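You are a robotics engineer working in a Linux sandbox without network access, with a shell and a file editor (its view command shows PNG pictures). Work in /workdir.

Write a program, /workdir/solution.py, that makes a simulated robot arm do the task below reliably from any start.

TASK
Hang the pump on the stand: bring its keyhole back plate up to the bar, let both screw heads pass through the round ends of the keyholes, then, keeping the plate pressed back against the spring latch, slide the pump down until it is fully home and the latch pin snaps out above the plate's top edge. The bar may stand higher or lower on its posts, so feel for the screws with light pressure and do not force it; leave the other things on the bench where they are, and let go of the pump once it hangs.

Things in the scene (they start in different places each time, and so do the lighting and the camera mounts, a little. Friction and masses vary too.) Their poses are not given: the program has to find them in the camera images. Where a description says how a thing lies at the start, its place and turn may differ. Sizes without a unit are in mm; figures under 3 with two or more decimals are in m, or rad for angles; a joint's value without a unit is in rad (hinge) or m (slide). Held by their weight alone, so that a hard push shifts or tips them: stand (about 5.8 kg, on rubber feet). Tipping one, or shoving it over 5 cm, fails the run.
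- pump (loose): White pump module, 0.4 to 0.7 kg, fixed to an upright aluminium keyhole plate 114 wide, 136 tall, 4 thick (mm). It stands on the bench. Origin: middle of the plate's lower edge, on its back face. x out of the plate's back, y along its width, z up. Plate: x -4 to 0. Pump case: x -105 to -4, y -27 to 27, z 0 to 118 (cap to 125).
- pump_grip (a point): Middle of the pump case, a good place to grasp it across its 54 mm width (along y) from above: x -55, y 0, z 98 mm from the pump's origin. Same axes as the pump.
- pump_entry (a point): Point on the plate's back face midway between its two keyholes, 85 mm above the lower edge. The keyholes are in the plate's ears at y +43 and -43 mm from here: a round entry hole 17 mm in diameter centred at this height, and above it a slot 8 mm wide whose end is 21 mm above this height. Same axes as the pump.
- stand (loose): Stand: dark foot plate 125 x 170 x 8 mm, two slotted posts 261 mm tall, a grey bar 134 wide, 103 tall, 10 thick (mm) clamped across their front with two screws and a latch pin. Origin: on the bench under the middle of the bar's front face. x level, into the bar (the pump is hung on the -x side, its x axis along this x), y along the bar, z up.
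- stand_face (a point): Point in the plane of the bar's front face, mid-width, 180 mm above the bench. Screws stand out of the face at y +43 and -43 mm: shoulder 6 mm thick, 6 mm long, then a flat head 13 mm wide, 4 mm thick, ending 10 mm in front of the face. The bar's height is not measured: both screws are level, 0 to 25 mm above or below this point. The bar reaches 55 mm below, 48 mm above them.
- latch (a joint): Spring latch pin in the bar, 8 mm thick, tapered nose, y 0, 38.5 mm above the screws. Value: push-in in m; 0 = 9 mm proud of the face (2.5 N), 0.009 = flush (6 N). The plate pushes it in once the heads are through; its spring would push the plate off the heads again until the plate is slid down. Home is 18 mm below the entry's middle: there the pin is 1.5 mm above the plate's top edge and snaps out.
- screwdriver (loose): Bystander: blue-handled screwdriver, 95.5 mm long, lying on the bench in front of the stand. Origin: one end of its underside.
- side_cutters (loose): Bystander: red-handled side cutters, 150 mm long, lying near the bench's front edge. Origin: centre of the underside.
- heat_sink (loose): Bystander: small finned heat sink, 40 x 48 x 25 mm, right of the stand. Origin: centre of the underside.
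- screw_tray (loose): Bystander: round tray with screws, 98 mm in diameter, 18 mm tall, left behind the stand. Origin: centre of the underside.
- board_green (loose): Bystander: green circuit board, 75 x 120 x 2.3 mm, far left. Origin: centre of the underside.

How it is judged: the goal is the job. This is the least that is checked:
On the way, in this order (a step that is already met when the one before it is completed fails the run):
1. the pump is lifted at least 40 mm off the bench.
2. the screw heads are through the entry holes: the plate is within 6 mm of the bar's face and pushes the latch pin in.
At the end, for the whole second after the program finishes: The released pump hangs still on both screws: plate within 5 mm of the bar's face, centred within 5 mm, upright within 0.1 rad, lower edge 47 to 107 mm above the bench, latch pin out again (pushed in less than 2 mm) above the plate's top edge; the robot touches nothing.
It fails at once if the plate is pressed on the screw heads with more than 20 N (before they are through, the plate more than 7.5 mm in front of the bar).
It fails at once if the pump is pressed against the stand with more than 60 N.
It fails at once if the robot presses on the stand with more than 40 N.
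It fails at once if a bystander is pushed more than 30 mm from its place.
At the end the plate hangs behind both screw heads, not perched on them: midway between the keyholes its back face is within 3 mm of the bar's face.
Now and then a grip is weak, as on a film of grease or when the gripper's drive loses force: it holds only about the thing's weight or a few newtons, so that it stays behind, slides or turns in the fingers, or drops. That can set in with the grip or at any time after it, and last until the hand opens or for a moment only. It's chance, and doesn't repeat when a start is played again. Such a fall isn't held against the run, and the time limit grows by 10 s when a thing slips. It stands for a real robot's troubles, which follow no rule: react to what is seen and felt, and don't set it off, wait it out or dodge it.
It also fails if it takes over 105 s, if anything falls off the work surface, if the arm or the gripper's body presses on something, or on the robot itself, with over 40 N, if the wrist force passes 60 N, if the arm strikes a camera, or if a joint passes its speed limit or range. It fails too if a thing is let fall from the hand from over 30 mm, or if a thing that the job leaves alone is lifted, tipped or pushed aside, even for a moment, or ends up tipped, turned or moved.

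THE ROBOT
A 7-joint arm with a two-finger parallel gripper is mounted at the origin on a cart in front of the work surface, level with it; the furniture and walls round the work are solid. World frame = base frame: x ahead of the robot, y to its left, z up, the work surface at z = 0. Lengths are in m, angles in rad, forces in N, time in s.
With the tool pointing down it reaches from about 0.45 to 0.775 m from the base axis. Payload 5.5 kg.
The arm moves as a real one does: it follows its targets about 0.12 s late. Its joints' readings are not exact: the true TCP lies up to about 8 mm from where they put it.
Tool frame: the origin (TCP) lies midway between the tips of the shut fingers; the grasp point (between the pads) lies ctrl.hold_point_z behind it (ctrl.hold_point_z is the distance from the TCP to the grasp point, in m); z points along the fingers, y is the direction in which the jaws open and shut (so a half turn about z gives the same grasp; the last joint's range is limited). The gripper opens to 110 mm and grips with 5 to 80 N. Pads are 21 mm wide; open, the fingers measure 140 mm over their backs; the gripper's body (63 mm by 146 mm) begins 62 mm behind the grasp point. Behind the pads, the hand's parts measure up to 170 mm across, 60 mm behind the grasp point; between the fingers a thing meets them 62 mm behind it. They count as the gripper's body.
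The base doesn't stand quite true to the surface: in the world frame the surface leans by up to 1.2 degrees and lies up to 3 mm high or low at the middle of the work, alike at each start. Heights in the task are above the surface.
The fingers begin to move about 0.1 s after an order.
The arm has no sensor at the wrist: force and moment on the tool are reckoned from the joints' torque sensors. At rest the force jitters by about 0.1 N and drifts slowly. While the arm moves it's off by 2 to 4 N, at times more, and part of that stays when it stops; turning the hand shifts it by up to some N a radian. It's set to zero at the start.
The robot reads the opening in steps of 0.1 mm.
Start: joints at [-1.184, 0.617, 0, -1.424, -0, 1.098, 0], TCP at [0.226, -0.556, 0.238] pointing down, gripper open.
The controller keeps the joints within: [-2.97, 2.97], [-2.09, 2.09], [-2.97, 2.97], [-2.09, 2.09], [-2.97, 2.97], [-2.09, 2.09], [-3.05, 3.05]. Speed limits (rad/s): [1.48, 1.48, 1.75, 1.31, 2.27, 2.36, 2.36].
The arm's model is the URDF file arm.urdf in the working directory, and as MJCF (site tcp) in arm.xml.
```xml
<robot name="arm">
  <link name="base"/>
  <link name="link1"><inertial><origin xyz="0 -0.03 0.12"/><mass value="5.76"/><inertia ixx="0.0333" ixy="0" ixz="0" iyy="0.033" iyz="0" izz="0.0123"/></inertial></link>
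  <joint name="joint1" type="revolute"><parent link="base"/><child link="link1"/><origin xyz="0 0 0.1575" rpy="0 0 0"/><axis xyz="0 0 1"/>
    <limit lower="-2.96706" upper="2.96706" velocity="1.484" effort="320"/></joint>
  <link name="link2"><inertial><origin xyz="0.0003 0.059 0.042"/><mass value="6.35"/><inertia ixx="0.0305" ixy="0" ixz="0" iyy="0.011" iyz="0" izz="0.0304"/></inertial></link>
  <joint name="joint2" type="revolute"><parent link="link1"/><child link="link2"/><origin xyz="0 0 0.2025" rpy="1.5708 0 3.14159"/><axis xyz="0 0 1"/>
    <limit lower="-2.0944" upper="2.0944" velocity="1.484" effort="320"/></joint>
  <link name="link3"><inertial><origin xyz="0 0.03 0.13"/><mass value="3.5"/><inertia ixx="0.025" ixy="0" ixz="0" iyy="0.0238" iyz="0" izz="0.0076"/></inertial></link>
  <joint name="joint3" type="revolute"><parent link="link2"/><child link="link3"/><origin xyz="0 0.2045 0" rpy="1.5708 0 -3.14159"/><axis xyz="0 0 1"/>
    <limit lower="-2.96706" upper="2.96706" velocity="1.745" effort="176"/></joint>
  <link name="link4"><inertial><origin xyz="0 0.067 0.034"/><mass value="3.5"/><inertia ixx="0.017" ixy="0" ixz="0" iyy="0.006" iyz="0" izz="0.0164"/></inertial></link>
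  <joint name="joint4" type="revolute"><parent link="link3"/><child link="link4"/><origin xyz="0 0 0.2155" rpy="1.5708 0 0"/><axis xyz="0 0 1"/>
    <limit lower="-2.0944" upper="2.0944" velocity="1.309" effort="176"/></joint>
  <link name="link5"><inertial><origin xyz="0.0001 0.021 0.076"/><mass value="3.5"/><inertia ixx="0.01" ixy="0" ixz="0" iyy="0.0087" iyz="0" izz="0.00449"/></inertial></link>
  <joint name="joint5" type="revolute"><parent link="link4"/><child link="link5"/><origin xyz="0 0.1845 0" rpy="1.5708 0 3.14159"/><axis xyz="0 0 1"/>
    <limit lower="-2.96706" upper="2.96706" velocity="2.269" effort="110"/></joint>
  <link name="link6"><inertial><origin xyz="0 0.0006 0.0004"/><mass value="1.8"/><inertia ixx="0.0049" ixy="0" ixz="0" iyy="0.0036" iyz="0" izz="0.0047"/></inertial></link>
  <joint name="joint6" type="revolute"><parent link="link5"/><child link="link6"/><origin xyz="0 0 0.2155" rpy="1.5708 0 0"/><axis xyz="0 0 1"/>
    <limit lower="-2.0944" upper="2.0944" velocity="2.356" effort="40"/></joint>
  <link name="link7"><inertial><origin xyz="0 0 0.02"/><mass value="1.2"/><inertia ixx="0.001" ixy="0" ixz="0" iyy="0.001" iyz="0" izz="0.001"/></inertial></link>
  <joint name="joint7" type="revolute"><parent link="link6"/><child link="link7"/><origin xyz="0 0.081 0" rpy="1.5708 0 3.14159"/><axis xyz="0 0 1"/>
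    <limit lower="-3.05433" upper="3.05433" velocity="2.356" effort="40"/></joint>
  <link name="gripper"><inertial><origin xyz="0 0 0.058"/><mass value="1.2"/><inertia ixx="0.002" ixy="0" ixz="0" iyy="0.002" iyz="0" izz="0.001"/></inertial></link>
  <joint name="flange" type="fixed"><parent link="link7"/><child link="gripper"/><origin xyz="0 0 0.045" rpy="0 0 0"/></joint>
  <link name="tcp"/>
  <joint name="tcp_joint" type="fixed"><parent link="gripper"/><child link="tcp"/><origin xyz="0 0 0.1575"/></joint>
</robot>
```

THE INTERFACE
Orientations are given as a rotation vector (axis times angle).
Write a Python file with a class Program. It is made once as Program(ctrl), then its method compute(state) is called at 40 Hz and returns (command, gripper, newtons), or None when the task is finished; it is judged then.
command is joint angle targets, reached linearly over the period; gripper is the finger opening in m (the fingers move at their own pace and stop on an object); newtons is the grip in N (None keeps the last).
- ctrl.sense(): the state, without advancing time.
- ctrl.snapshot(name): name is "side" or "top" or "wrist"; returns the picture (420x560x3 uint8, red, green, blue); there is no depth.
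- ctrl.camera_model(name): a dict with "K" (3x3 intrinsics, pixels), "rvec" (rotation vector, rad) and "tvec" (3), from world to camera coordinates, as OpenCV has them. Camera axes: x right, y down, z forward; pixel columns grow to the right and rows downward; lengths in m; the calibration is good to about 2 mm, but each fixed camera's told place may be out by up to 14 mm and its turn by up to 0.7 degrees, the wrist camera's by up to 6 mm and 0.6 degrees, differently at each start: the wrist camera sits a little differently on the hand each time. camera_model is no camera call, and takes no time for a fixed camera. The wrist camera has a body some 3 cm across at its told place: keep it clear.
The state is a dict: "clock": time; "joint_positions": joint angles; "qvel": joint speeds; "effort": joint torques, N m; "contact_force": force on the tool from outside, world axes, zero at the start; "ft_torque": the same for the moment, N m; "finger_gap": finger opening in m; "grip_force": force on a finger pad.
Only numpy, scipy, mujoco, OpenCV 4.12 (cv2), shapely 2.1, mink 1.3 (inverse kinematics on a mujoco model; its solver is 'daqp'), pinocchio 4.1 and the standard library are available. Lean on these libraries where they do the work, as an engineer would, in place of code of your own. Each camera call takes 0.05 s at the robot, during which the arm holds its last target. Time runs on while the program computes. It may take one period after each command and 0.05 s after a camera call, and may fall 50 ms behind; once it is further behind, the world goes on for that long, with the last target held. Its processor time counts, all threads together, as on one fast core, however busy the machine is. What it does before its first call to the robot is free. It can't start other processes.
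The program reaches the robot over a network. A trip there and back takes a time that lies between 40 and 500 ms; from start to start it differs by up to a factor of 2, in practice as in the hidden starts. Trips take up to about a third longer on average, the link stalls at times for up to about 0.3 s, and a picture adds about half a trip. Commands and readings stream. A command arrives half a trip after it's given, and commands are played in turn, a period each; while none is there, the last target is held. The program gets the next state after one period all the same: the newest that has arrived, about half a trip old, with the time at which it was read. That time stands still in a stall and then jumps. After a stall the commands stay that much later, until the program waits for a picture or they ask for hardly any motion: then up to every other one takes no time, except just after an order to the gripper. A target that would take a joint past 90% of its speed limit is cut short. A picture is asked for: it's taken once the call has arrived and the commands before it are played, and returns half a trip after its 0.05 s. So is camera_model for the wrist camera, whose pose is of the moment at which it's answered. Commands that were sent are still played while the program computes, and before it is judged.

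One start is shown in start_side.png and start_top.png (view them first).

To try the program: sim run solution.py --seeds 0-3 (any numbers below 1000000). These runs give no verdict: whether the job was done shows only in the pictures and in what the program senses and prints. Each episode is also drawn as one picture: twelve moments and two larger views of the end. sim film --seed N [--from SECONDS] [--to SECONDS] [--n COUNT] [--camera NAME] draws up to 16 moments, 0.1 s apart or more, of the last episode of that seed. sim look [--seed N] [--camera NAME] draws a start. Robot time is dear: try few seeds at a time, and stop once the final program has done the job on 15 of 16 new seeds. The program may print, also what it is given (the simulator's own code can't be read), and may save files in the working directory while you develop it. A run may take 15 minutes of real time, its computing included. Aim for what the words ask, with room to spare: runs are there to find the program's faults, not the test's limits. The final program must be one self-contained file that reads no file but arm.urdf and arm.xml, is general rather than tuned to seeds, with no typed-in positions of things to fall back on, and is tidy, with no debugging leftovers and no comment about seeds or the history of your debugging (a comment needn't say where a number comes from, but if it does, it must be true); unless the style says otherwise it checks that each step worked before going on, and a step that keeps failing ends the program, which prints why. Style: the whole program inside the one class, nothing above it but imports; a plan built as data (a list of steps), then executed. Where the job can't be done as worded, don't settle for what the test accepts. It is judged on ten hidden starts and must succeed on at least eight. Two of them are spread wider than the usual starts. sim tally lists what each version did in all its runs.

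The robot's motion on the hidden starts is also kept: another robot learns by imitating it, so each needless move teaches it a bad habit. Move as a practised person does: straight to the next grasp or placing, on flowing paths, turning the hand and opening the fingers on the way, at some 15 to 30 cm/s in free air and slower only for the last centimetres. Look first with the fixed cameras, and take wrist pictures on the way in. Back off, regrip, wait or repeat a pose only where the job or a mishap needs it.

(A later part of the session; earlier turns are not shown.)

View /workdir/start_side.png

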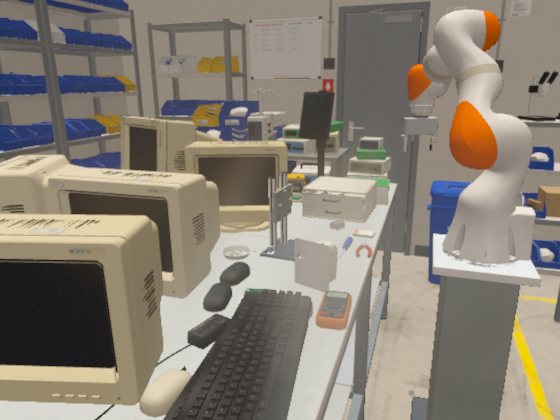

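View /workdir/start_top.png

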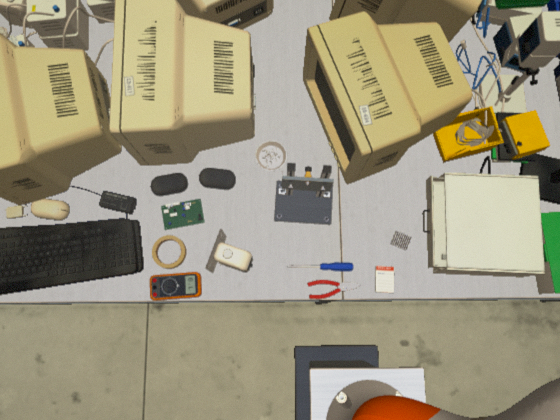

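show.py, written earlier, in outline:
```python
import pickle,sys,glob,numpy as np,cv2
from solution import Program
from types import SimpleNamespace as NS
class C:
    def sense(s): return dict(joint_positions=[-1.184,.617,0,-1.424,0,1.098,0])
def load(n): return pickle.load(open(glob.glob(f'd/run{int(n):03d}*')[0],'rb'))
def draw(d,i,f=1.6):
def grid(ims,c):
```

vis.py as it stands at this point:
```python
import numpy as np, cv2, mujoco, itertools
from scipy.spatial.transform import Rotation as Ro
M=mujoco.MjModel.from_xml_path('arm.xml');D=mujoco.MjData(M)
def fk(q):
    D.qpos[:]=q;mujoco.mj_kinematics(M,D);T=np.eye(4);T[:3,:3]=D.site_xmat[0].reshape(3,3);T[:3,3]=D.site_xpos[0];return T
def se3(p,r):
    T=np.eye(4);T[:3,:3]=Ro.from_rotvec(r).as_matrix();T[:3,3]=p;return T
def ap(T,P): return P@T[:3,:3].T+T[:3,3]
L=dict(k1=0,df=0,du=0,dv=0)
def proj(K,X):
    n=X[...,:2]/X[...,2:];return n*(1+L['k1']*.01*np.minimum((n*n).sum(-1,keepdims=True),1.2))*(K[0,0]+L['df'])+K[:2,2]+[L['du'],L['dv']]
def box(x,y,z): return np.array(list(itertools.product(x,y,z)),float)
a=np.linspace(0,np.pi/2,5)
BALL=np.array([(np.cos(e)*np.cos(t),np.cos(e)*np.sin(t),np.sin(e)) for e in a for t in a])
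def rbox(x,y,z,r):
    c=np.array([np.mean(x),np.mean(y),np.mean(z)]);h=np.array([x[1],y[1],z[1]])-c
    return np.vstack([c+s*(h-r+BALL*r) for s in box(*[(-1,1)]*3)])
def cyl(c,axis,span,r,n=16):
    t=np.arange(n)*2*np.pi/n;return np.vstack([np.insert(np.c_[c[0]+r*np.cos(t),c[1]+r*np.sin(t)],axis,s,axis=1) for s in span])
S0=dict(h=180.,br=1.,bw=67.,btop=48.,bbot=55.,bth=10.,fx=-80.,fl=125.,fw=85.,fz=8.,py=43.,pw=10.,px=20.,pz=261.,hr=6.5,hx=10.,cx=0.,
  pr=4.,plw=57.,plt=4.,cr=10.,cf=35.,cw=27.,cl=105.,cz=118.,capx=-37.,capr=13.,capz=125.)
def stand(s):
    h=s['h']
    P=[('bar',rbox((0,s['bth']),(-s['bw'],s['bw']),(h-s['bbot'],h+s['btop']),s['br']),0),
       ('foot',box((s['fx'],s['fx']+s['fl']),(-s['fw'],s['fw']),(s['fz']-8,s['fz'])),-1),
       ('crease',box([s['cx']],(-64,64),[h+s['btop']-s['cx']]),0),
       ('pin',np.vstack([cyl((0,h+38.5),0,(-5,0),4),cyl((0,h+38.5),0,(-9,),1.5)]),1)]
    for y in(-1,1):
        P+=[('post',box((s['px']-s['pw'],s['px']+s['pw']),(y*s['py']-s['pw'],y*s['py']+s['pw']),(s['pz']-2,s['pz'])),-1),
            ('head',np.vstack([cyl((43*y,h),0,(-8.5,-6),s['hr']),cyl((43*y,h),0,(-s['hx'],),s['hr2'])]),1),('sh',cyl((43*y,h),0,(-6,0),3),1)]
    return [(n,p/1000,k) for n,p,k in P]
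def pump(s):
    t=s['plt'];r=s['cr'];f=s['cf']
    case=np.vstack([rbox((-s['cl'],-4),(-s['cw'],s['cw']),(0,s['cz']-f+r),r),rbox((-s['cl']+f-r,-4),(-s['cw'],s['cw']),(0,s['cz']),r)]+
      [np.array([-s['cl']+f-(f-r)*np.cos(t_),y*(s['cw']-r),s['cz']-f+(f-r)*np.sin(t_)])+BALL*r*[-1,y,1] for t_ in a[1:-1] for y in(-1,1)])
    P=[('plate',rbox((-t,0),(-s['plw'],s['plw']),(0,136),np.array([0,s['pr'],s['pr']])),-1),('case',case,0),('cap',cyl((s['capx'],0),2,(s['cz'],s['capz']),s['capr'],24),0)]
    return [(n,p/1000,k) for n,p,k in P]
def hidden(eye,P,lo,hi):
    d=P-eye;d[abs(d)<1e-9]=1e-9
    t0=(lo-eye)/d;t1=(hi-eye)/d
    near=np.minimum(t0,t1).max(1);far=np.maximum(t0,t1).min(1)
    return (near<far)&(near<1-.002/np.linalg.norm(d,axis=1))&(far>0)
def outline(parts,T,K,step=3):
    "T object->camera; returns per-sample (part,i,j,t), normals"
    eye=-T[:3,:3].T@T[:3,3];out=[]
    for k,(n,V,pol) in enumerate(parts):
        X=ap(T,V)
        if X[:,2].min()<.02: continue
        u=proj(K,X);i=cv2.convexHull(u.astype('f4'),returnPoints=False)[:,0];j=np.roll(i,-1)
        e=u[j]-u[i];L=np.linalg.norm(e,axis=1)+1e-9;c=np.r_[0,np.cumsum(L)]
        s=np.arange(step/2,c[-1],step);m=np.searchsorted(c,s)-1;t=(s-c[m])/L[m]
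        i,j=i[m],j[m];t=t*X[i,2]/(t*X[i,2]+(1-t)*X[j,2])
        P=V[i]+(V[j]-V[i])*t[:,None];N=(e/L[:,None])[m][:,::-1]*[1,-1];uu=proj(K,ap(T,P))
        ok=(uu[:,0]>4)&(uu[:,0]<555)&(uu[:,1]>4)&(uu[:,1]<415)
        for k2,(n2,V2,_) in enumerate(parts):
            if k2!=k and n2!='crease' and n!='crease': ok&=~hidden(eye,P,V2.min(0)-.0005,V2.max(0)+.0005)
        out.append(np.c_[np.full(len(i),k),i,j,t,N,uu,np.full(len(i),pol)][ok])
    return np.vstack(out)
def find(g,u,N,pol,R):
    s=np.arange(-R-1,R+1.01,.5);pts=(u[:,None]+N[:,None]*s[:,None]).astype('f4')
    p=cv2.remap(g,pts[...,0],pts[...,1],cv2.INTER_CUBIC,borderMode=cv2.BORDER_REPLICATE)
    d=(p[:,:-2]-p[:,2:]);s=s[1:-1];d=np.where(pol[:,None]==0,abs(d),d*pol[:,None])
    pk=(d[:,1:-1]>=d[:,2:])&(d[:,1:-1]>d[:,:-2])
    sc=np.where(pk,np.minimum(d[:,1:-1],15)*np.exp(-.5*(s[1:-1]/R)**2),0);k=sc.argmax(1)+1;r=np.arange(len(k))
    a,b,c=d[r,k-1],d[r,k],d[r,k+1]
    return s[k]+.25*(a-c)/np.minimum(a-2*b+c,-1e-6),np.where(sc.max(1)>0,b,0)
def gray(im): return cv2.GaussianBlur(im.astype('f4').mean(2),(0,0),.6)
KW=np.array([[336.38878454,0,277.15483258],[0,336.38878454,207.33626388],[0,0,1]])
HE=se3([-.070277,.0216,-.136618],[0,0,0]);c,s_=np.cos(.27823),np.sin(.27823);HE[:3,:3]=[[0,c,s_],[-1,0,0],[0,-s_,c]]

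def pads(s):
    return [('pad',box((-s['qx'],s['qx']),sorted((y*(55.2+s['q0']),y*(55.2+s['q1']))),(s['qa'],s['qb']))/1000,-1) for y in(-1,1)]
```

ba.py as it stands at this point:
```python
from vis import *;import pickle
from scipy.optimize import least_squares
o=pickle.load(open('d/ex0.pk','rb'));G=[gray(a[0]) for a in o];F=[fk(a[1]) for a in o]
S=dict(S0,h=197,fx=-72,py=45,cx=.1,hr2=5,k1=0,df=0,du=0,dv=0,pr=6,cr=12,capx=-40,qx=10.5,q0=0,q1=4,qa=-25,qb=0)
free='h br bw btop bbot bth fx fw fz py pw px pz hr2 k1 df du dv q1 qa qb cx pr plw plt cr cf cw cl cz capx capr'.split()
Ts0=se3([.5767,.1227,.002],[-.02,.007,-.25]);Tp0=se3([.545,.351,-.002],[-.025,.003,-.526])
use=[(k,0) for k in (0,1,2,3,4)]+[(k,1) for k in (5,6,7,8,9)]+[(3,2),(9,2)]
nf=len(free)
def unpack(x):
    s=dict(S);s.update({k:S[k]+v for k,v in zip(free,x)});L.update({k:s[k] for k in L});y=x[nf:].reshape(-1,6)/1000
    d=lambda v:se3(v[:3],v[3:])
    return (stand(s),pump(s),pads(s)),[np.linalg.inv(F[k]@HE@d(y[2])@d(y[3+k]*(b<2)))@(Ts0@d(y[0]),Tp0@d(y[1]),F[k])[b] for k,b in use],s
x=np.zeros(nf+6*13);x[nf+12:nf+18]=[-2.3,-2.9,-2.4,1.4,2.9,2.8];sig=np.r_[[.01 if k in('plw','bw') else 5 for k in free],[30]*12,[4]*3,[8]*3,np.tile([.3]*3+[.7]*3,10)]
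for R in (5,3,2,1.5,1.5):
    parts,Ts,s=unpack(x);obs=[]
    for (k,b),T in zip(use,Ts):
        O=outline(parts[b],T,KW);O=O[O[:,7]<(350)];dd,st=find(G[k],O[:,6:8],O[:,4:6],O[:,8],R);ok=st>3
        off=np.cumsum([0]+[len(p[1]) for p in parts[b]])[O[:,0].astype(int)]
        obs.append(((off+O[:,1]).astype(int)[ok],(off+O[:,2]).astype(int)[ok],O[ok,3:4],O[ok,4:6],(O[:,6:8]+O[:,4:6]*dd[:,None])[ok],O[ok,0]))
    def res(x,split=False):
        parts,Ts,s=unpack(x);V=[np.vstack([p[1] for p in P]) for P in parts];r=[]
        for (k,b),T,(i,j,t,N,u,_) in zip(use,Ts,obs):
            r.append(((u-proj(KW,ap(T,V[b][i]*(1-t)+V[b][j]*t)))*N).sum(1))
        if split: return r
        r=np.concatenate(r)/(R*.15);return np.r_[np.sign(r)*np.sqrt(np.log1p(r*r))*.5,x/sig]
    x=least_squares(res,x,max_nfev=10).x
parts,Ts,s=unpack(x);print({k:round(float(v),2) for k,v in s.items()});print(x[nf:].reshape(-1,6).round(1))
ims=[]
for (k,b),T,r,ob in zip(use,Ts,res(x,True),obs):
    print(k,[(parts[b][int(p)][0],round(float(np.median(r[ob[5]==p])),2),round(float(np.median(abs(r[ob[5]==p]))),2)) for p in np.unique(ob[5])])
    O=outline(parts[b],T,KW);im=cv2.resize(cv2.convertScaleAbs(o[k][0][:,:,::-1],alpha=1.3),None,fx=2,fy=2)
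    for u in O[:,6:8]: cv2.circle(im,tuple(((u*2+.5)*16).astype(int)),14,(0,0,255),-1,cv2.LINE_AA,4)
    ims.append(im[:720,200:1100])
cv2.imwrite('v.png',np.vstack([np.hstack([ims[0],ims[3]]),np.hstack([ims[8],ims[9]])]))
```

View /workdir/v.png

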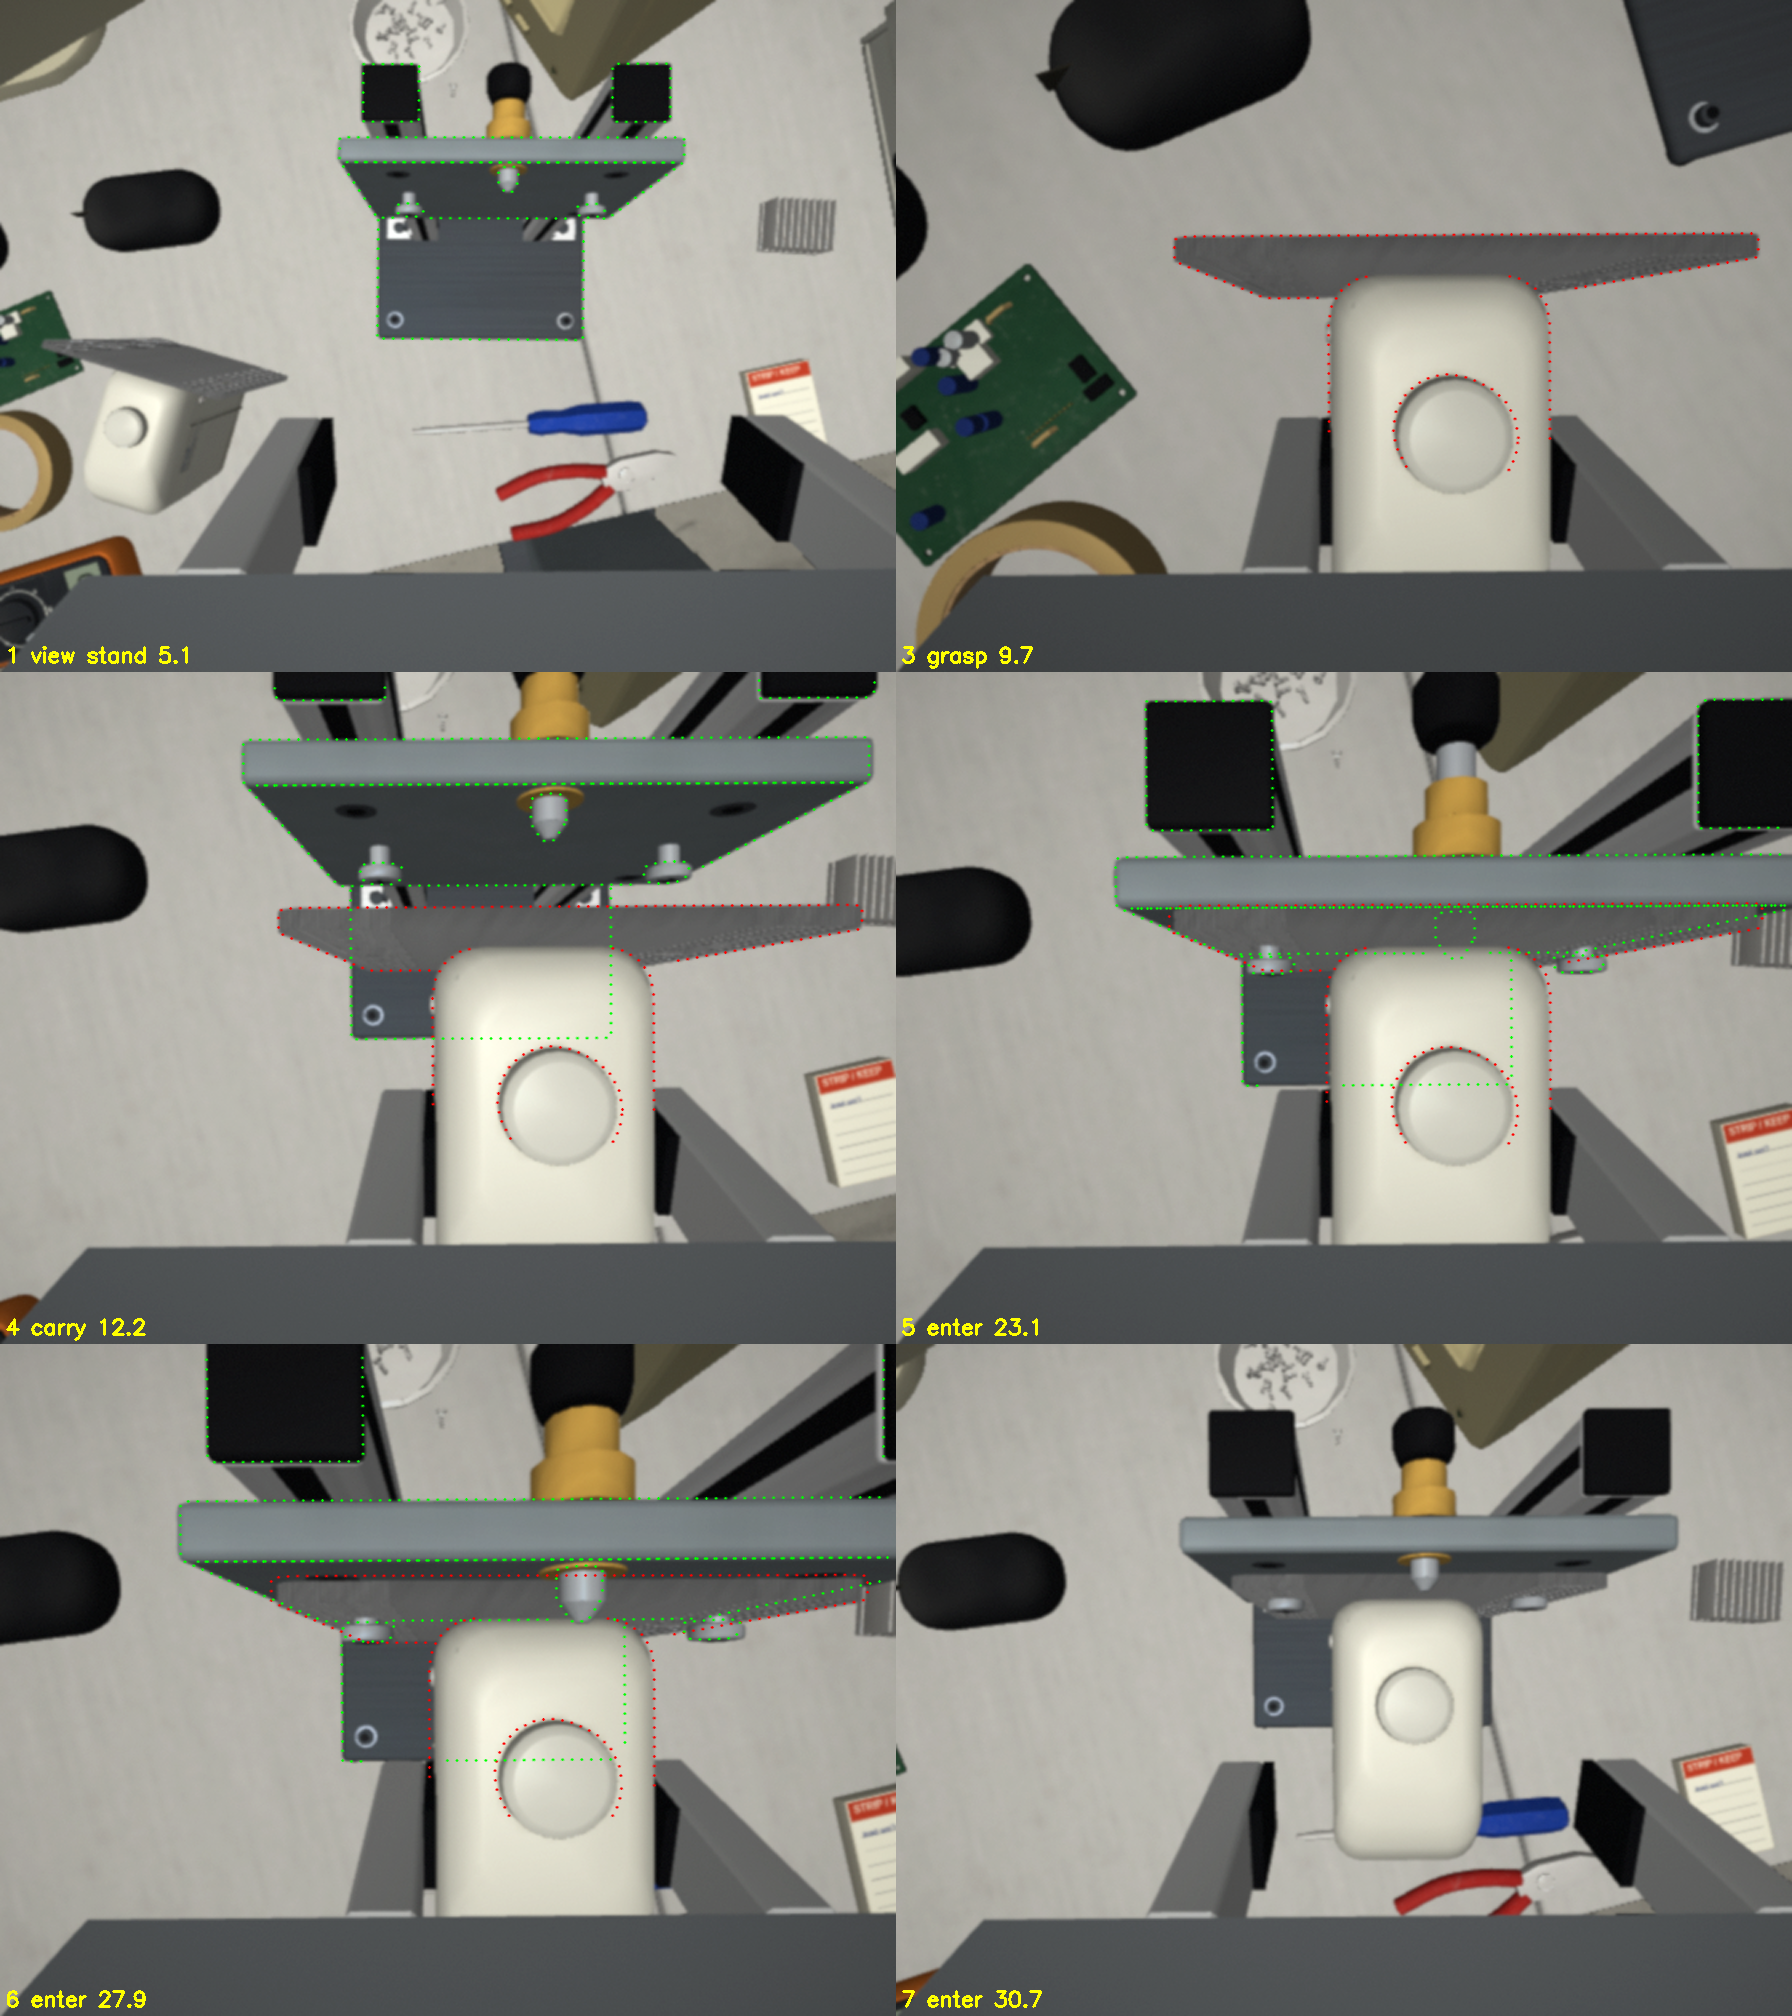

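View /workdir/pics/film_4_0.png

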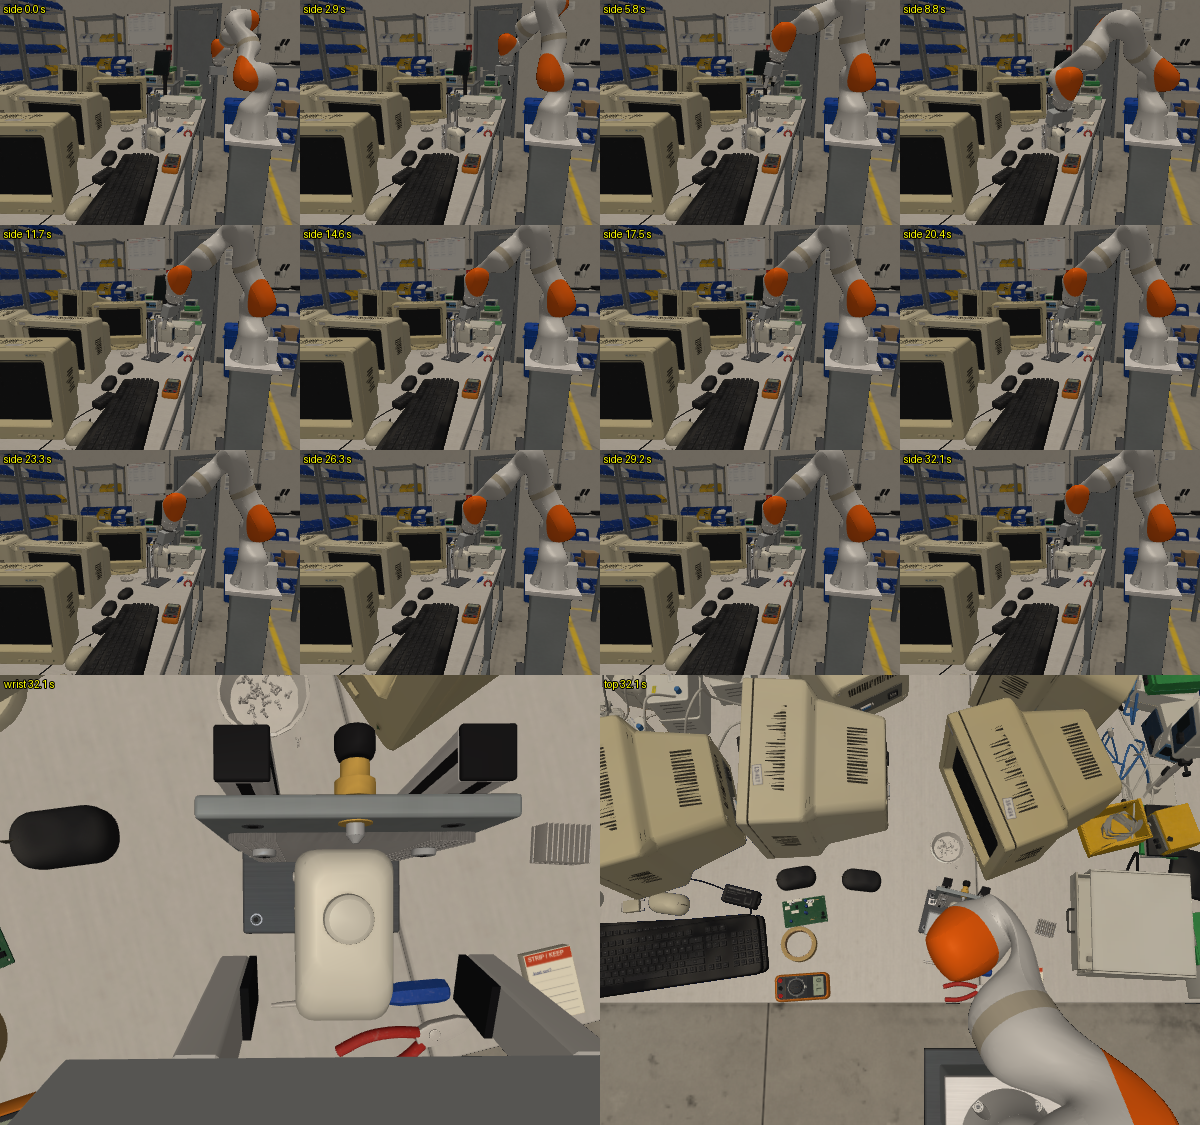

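```bash
cd /workdir; export OMP_NUM_THREADS=1; cat > t3.py <<'E'
from show import *
import copy
from scipy.spatial.transform import Rotation as Ro
d=load(0)
def crop(i,x,y,w,h,f):
    v=d['views'][i];im=cv2.resize(cv2.convertScaleAbs(v['image'][y:y+h,x:x+w,::-1],alpha=1.6),None,fx=f,fy=f,interpolation=cv2.INTER_CUBIC)
    for n,nm,T,r,cam in d['fits']:
        if n==i and nm!='pad':
            V=P.make_view(v['image'],v['k'],cam,v['blockers'])
            for u in P.outline(V,P.pump_shape if nm=='plate' else P.stand_shape,T,r,2)[1]: cv2.circle(im,tuple((((u-[x,y]+.5)*f-.5)*16).astype(int)),20,(0,0,255) if nm=='plate' else (0,255,0),-1,cv2.LINE_AA,4)
    return im
grid([crop(4,145,35,110,60,8),crop(4,450,35,110,60,8),crop(4,165,100,110,60,8),crop(4,385,100,110,60,8),crop(3,165,135,110,60,8),crop(3,450,135,110,60,8),crop(6,160,135,110,60,8),crop(6,400,135,110,60,8)],2)
for n,nm,T,r,cam in d['fits']:
    if nm=='pad':continue
    v=d['views'][n];V=P.make_view(v['image'],v['k'],cam,v['blockers']);P.rise=r
    sh=P.pump_shape if nm=='plate' else P.stand_shape
    for keep in (['plate'],['plate','case']) if nm=='plate' else (['bar'],['foot','post','screw'],['screw']):
        s2=copy.deepcopy(sh)
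        for p in s2: p.weight=float(p.name in keep)
        f=P.fit(V,s2,T,.005,.003,reaches=(2,1.5,1.5));D=np.linalg.inv(T)@f.pose
        print(n,keep,(D[:3,3]*1e3).round(2),(Ro.from_matrix(D[:3,:3]).as_rotvec()*1e3).round(1))
E
python t3.py
```

View /workdir/v.png

```text
1 ['bar'] [-0.1   0.06 -0.12] [-0.2 -0.6  0.1]
1 ['foot', 'post', 'screw'] [-0.22  0.14  0.56] [-0.6 -1.2 -0.6]
1 ['screw'] [-0.84  0.32  1.11] [-0.  -0.   1.7]
2 ['plate'] [0.03 0.01 0.18] [-0.2 -0.4 -0. ]
2 ['plate', 'case'] [ 0.02 -0.04 -0.18] [-0.1 -0.1  0.3]
3 ['plate'] [0.   0.01 0.01] [-0.2 -0.1 -0.2]
3 ['plate', 'case'] [-0.04 -0.08 -0.08] [0.  0.3 0.1]
4 ['plate'] [-0.    0.02 -0.  ] [-0.   0.  -0.1]
4 ['plate', 'case'] [-0.04 -0.03 -0.05] [-0.   0.3  0. ]
4 ['bar'] [-0.06 -0.01 -0.04] [ 0.5 -0.8  0.5]
4 ['foot', 'post', 'screw'] [-0.18 -0.04  0.49] [-0.3 -1.8 -0.8]
4 ['screw'] [-0.98  0.16  1.77] [-0.   0.  -0.2]
5 ['plate'] [ 0.   -0.08  0.15] [-0.1 -0.2  0.2]
5 ['plate', 'case'] [-0.05  0.06 -0.06] [-0.3  0.4 -0.2]
5 ['bar'] [-0.1   0.16  0.18] [0.5 0.6 0.2]
5 ['foot', 'post', 'screw'] [ 0.06  0.   -0.02] [ 0.3 -0.9  0.4]
5 ['screw'] [0.41 0.58 0.5 ] [-0.1 -0.   2.6]
6 ['plate'] [ 0.03 -0.62  2.03] [ 0.1 -2.   3.4]
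6 ['plate', 'case'] [0.03 0.11 0.28] [-0.1 -0.8 -0.4]
6 ['bar'] [-0.11  0.73 -0.51] [-0.7 -0.9 -5.3]
6 ['foot', 'post', 'screw'] [ 0.09 -0.03  0.01] [ 0.8 -1.3  3.5]
6 ['screw'] [ 0.23 -0.25  1.33] [-0.   0.1  0.4]
```

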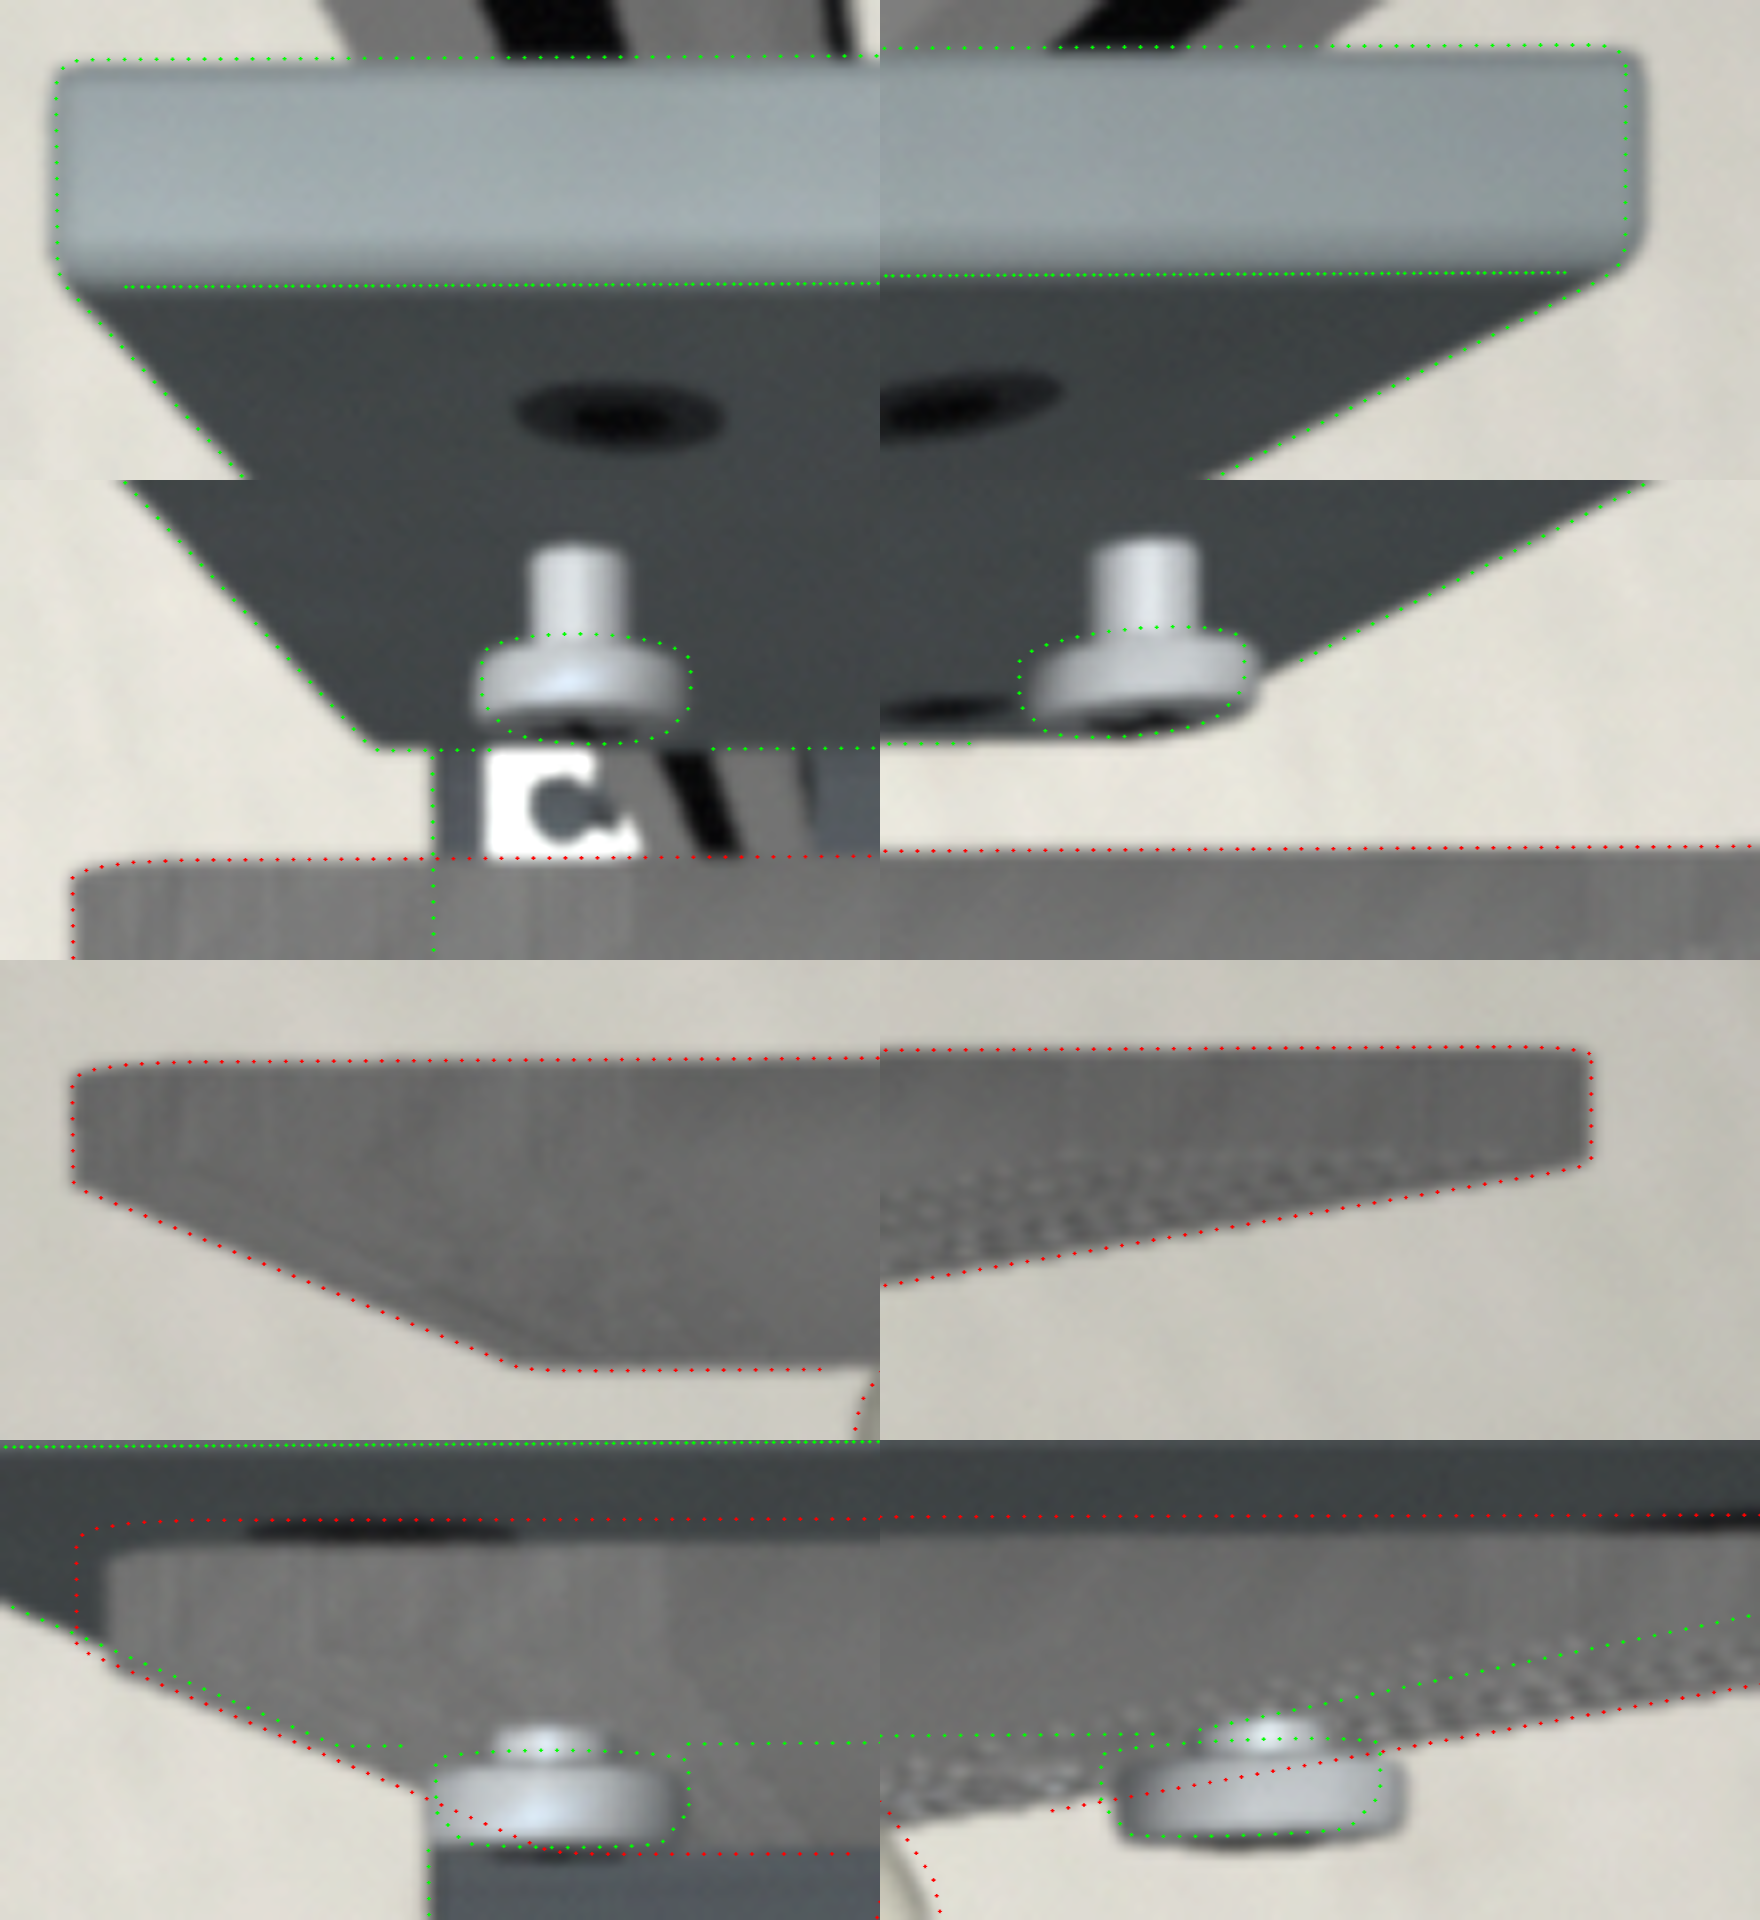

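```bash
cd /workdir; export OMP_NUM_THREADS=1 OPENBLAS_NUM_THREADS=1; python - <<'E'
s=open('vis.py').read()
s=s.replace("s['br']),0)","s['br']),-1)").replace("[h+s['btop']-s['cx']]","[h+s['btop']-s['cz2']]")
open('vis.py','w').write(s)
s=open('ba.py').read()
s=s.replace("o=pickle.load(open('d/ex0.pk','rb'));G=[gray(a[0]) for a in o];F=[fk(a[1]) for a in o]","""o=pickle.load(open('d/ex0.pk','rb'));F=[fk(a[1]) for a in o]
import glob
for v in pickle.load(open(glob.glob('d/run000*')[0],'rb'))['views'][1:5]: o.append((v['image'],));F.append(v['tool'])
G=[gray(a[0]) for a in o]""")
s=s.replace("[(3,2),(9,2)]","[(3,2),(9,2),(10,0),(11,1),(13,0)]").replace("6*13","6*17").replace("*3,10)]","*3,14)]").replace("cx=.1,","cx=.3,cz2=.3,btop=48,br=1,").replace("qb cx","qb cx cz2").replace("k1 df du dv","df").replace("btop bbot bth","bbot").replace("hr2=5","hr2=5.5")
s=s.replace("O=O[O[:,7]<(350)];","O=O[O[:,7]<(350)];O=O[~np.isin(O[:,0],[3,5,8])] if b==0 else O;O=O[O[:,7]<140] if k==13 else O;").replace("(5,3,2,1.5,1.5)","(5,4,3,2,2)").replace("[ims[0],ims[3]]","[ims[-1],ims[3]]")
open('ba.py','w').write(s)
E
time python ba.py
```

```text
{'h': 198.48, 'br': 2.25, 'bw': 67.0, 'btop': 48.0, 'bbot': 54.25, 'bth': 10.0, 'fx': -70.38, 'fl': 125.0, 'fw': 85.13, 'fz': 6.44, 'py': 44.95, 'pw': 9.93, 'px': 20.08, 'pz': 261.06, 'hr': 6.5, 'hx': 10.0, 'cx': 0.01, 'pr': 5.41, 'plw': 57.0, 'plt': 4.06, 'cr': 12.16, 'cf': 25.99, 'cw': 27.45, 'cl': 103.06, 'cz': 113.64, 'capx': -40.53, 'capr': 12.55, 'capz': 125.0, 'cz2': 0.9, 'hr2': 5.5, 'k1': 0.0, 'df': -3.01, 'du': 0.0, 'dv': 0.0, 'qx': 10.5, 'q0': 0.0, 'q1': 2.74, 'qa': -27.86, 'qb': -1.33}
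[[-1.5  0.3 -0.6 -1.7  4.6 -2.9]
 [ 0.1  0.5 -0.7 -3.1 -1.3 -3.6]
 [-3.2 -3.  -0.8  0.9  3.7  5.6]
 [ 0.2  0.1  0.3  1.1  0.4 -0.1]
 [ 0.2  0.  -0.1 -0.3 -0.3  0.5]
 [ 0.6 -0.1  0.7 -1.3 -0.2  1.3]
 [-0.1 -0.1 -0.3 -0.4  0.1  0.1]
 [-0.5 -0.4 -0.1 -0.3 -0.5 -0.5]
 [ 0.1  0.   0.2  0.   0.1 -0.2]
 [ 0.1  0.   0.  -0.2  0.1  0. ]
 [ 0.1 -0.  -0.1  0.1  0.1  0.4]
 [ 0.3  0.2  0.1 -0.2  0.4 -0.2]
 [ 0.6 -0.2 -0.1  0.4  1.1  0.5]
 [-0.1  0.  -0.   1.1 -0.5 -0.7]
 [-0.4  0.6 -0.2 -0.7 -0.5 -0.7]
 [ 0.  -0.  -0.  -0.  -0.   0. ]
 [-0.3  0.2 -0.4  0.6  0.2 -0.8]]
0 [('bar', 0.06, 0.2), ('foot', 0.09, 0.11), ('crease', 0.0, 0.05), ('post', 0.02, 0.11), ('sh', -0.27, 0.27), ('post', 0.06, 0.12), ('sh', -0.98, 0.98)]
1 [('bar', 0.01, 0.11), ('foot', -0.02, 0.06), ('sh', -0.04, 0.18), ('sh', -0.08, 0.08)]
2 [('bar', 0.19, 0.25), ('foot', -0.01, 0.07), ('crease', 0.01, 0.18), ('sh', -1.64, 1.64), ('post', 0.02, 0.11), ('sh', 0.4, 0.4)]
3 [('bar', 0.0, 0.12), ('foot', 0.01, 0.07), ('crease', -0.01, 0.11), ('post', 0.11, 0.12), ('sh', 0.06, 0.18), ('sh', 0.0, 0.21)]
4 [('bar', -0.02, 0.17), ('foot', -0.05, 0.1), ('crease', -0.01, 0.08), ('post', -0.25, 0.27), ('sh', -0.22, 0.22), ('post', 0.13, 0.29), ('sh', -0.16, 0.16)]
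5 [('plate', 0.01, 0.08), ('case', 0.02, 0.14), ('cap', 0.4, 0.4)]
6 [('plate', -0.04, 0.06), ('case', 0.05, 0.11), ('cap', 0.01, 0.29)]
7 [('plate', 0.02, 0.06), ('case', 0.02, 0.12), ('cap', -0.52, 0.71)]
8 [('plate', 0.03, 0.1), ('case', -0.05, 0.2), ('cap', 0.12, 0.24)]
9 [('plate', 0.06, 0.11), ('case', -0.05, 0.13), ('cap', -0.13, 0.46)]
3 [('pad', 0.02, 0.08), ('pad', -0.01, 0.06)]
9 [('pad', 0.05, 0.08), ('pad', 0.02, 0.08)]
10 [('bar', 0.01, 0.2), ('foot', 0.05, 0.09), ('crease', -0.0, 0.06), ('post', -0.07, 0.16), ('sh', -0.1, 0.1), ('post', -0.03, 0.15), ('sh', -0.32, 0.32)]
11 [('plate', 0.02, 0.12), ('case', -0.09, 0.15), ('cap', -0.07, 0.27)]
13 [('bar', -0.05, 0.26), ('foot', 0.04, 0.08), ('crease', -0.0, 0.1), ('post', 0.08, 0.17), ('sh', 0.03, 0.35), ('post', -0.12, 0.14), ('sh', -0.12, 0.13)]

real	0m31.235s
user	0m30.820s
sys	0m0.425s
```

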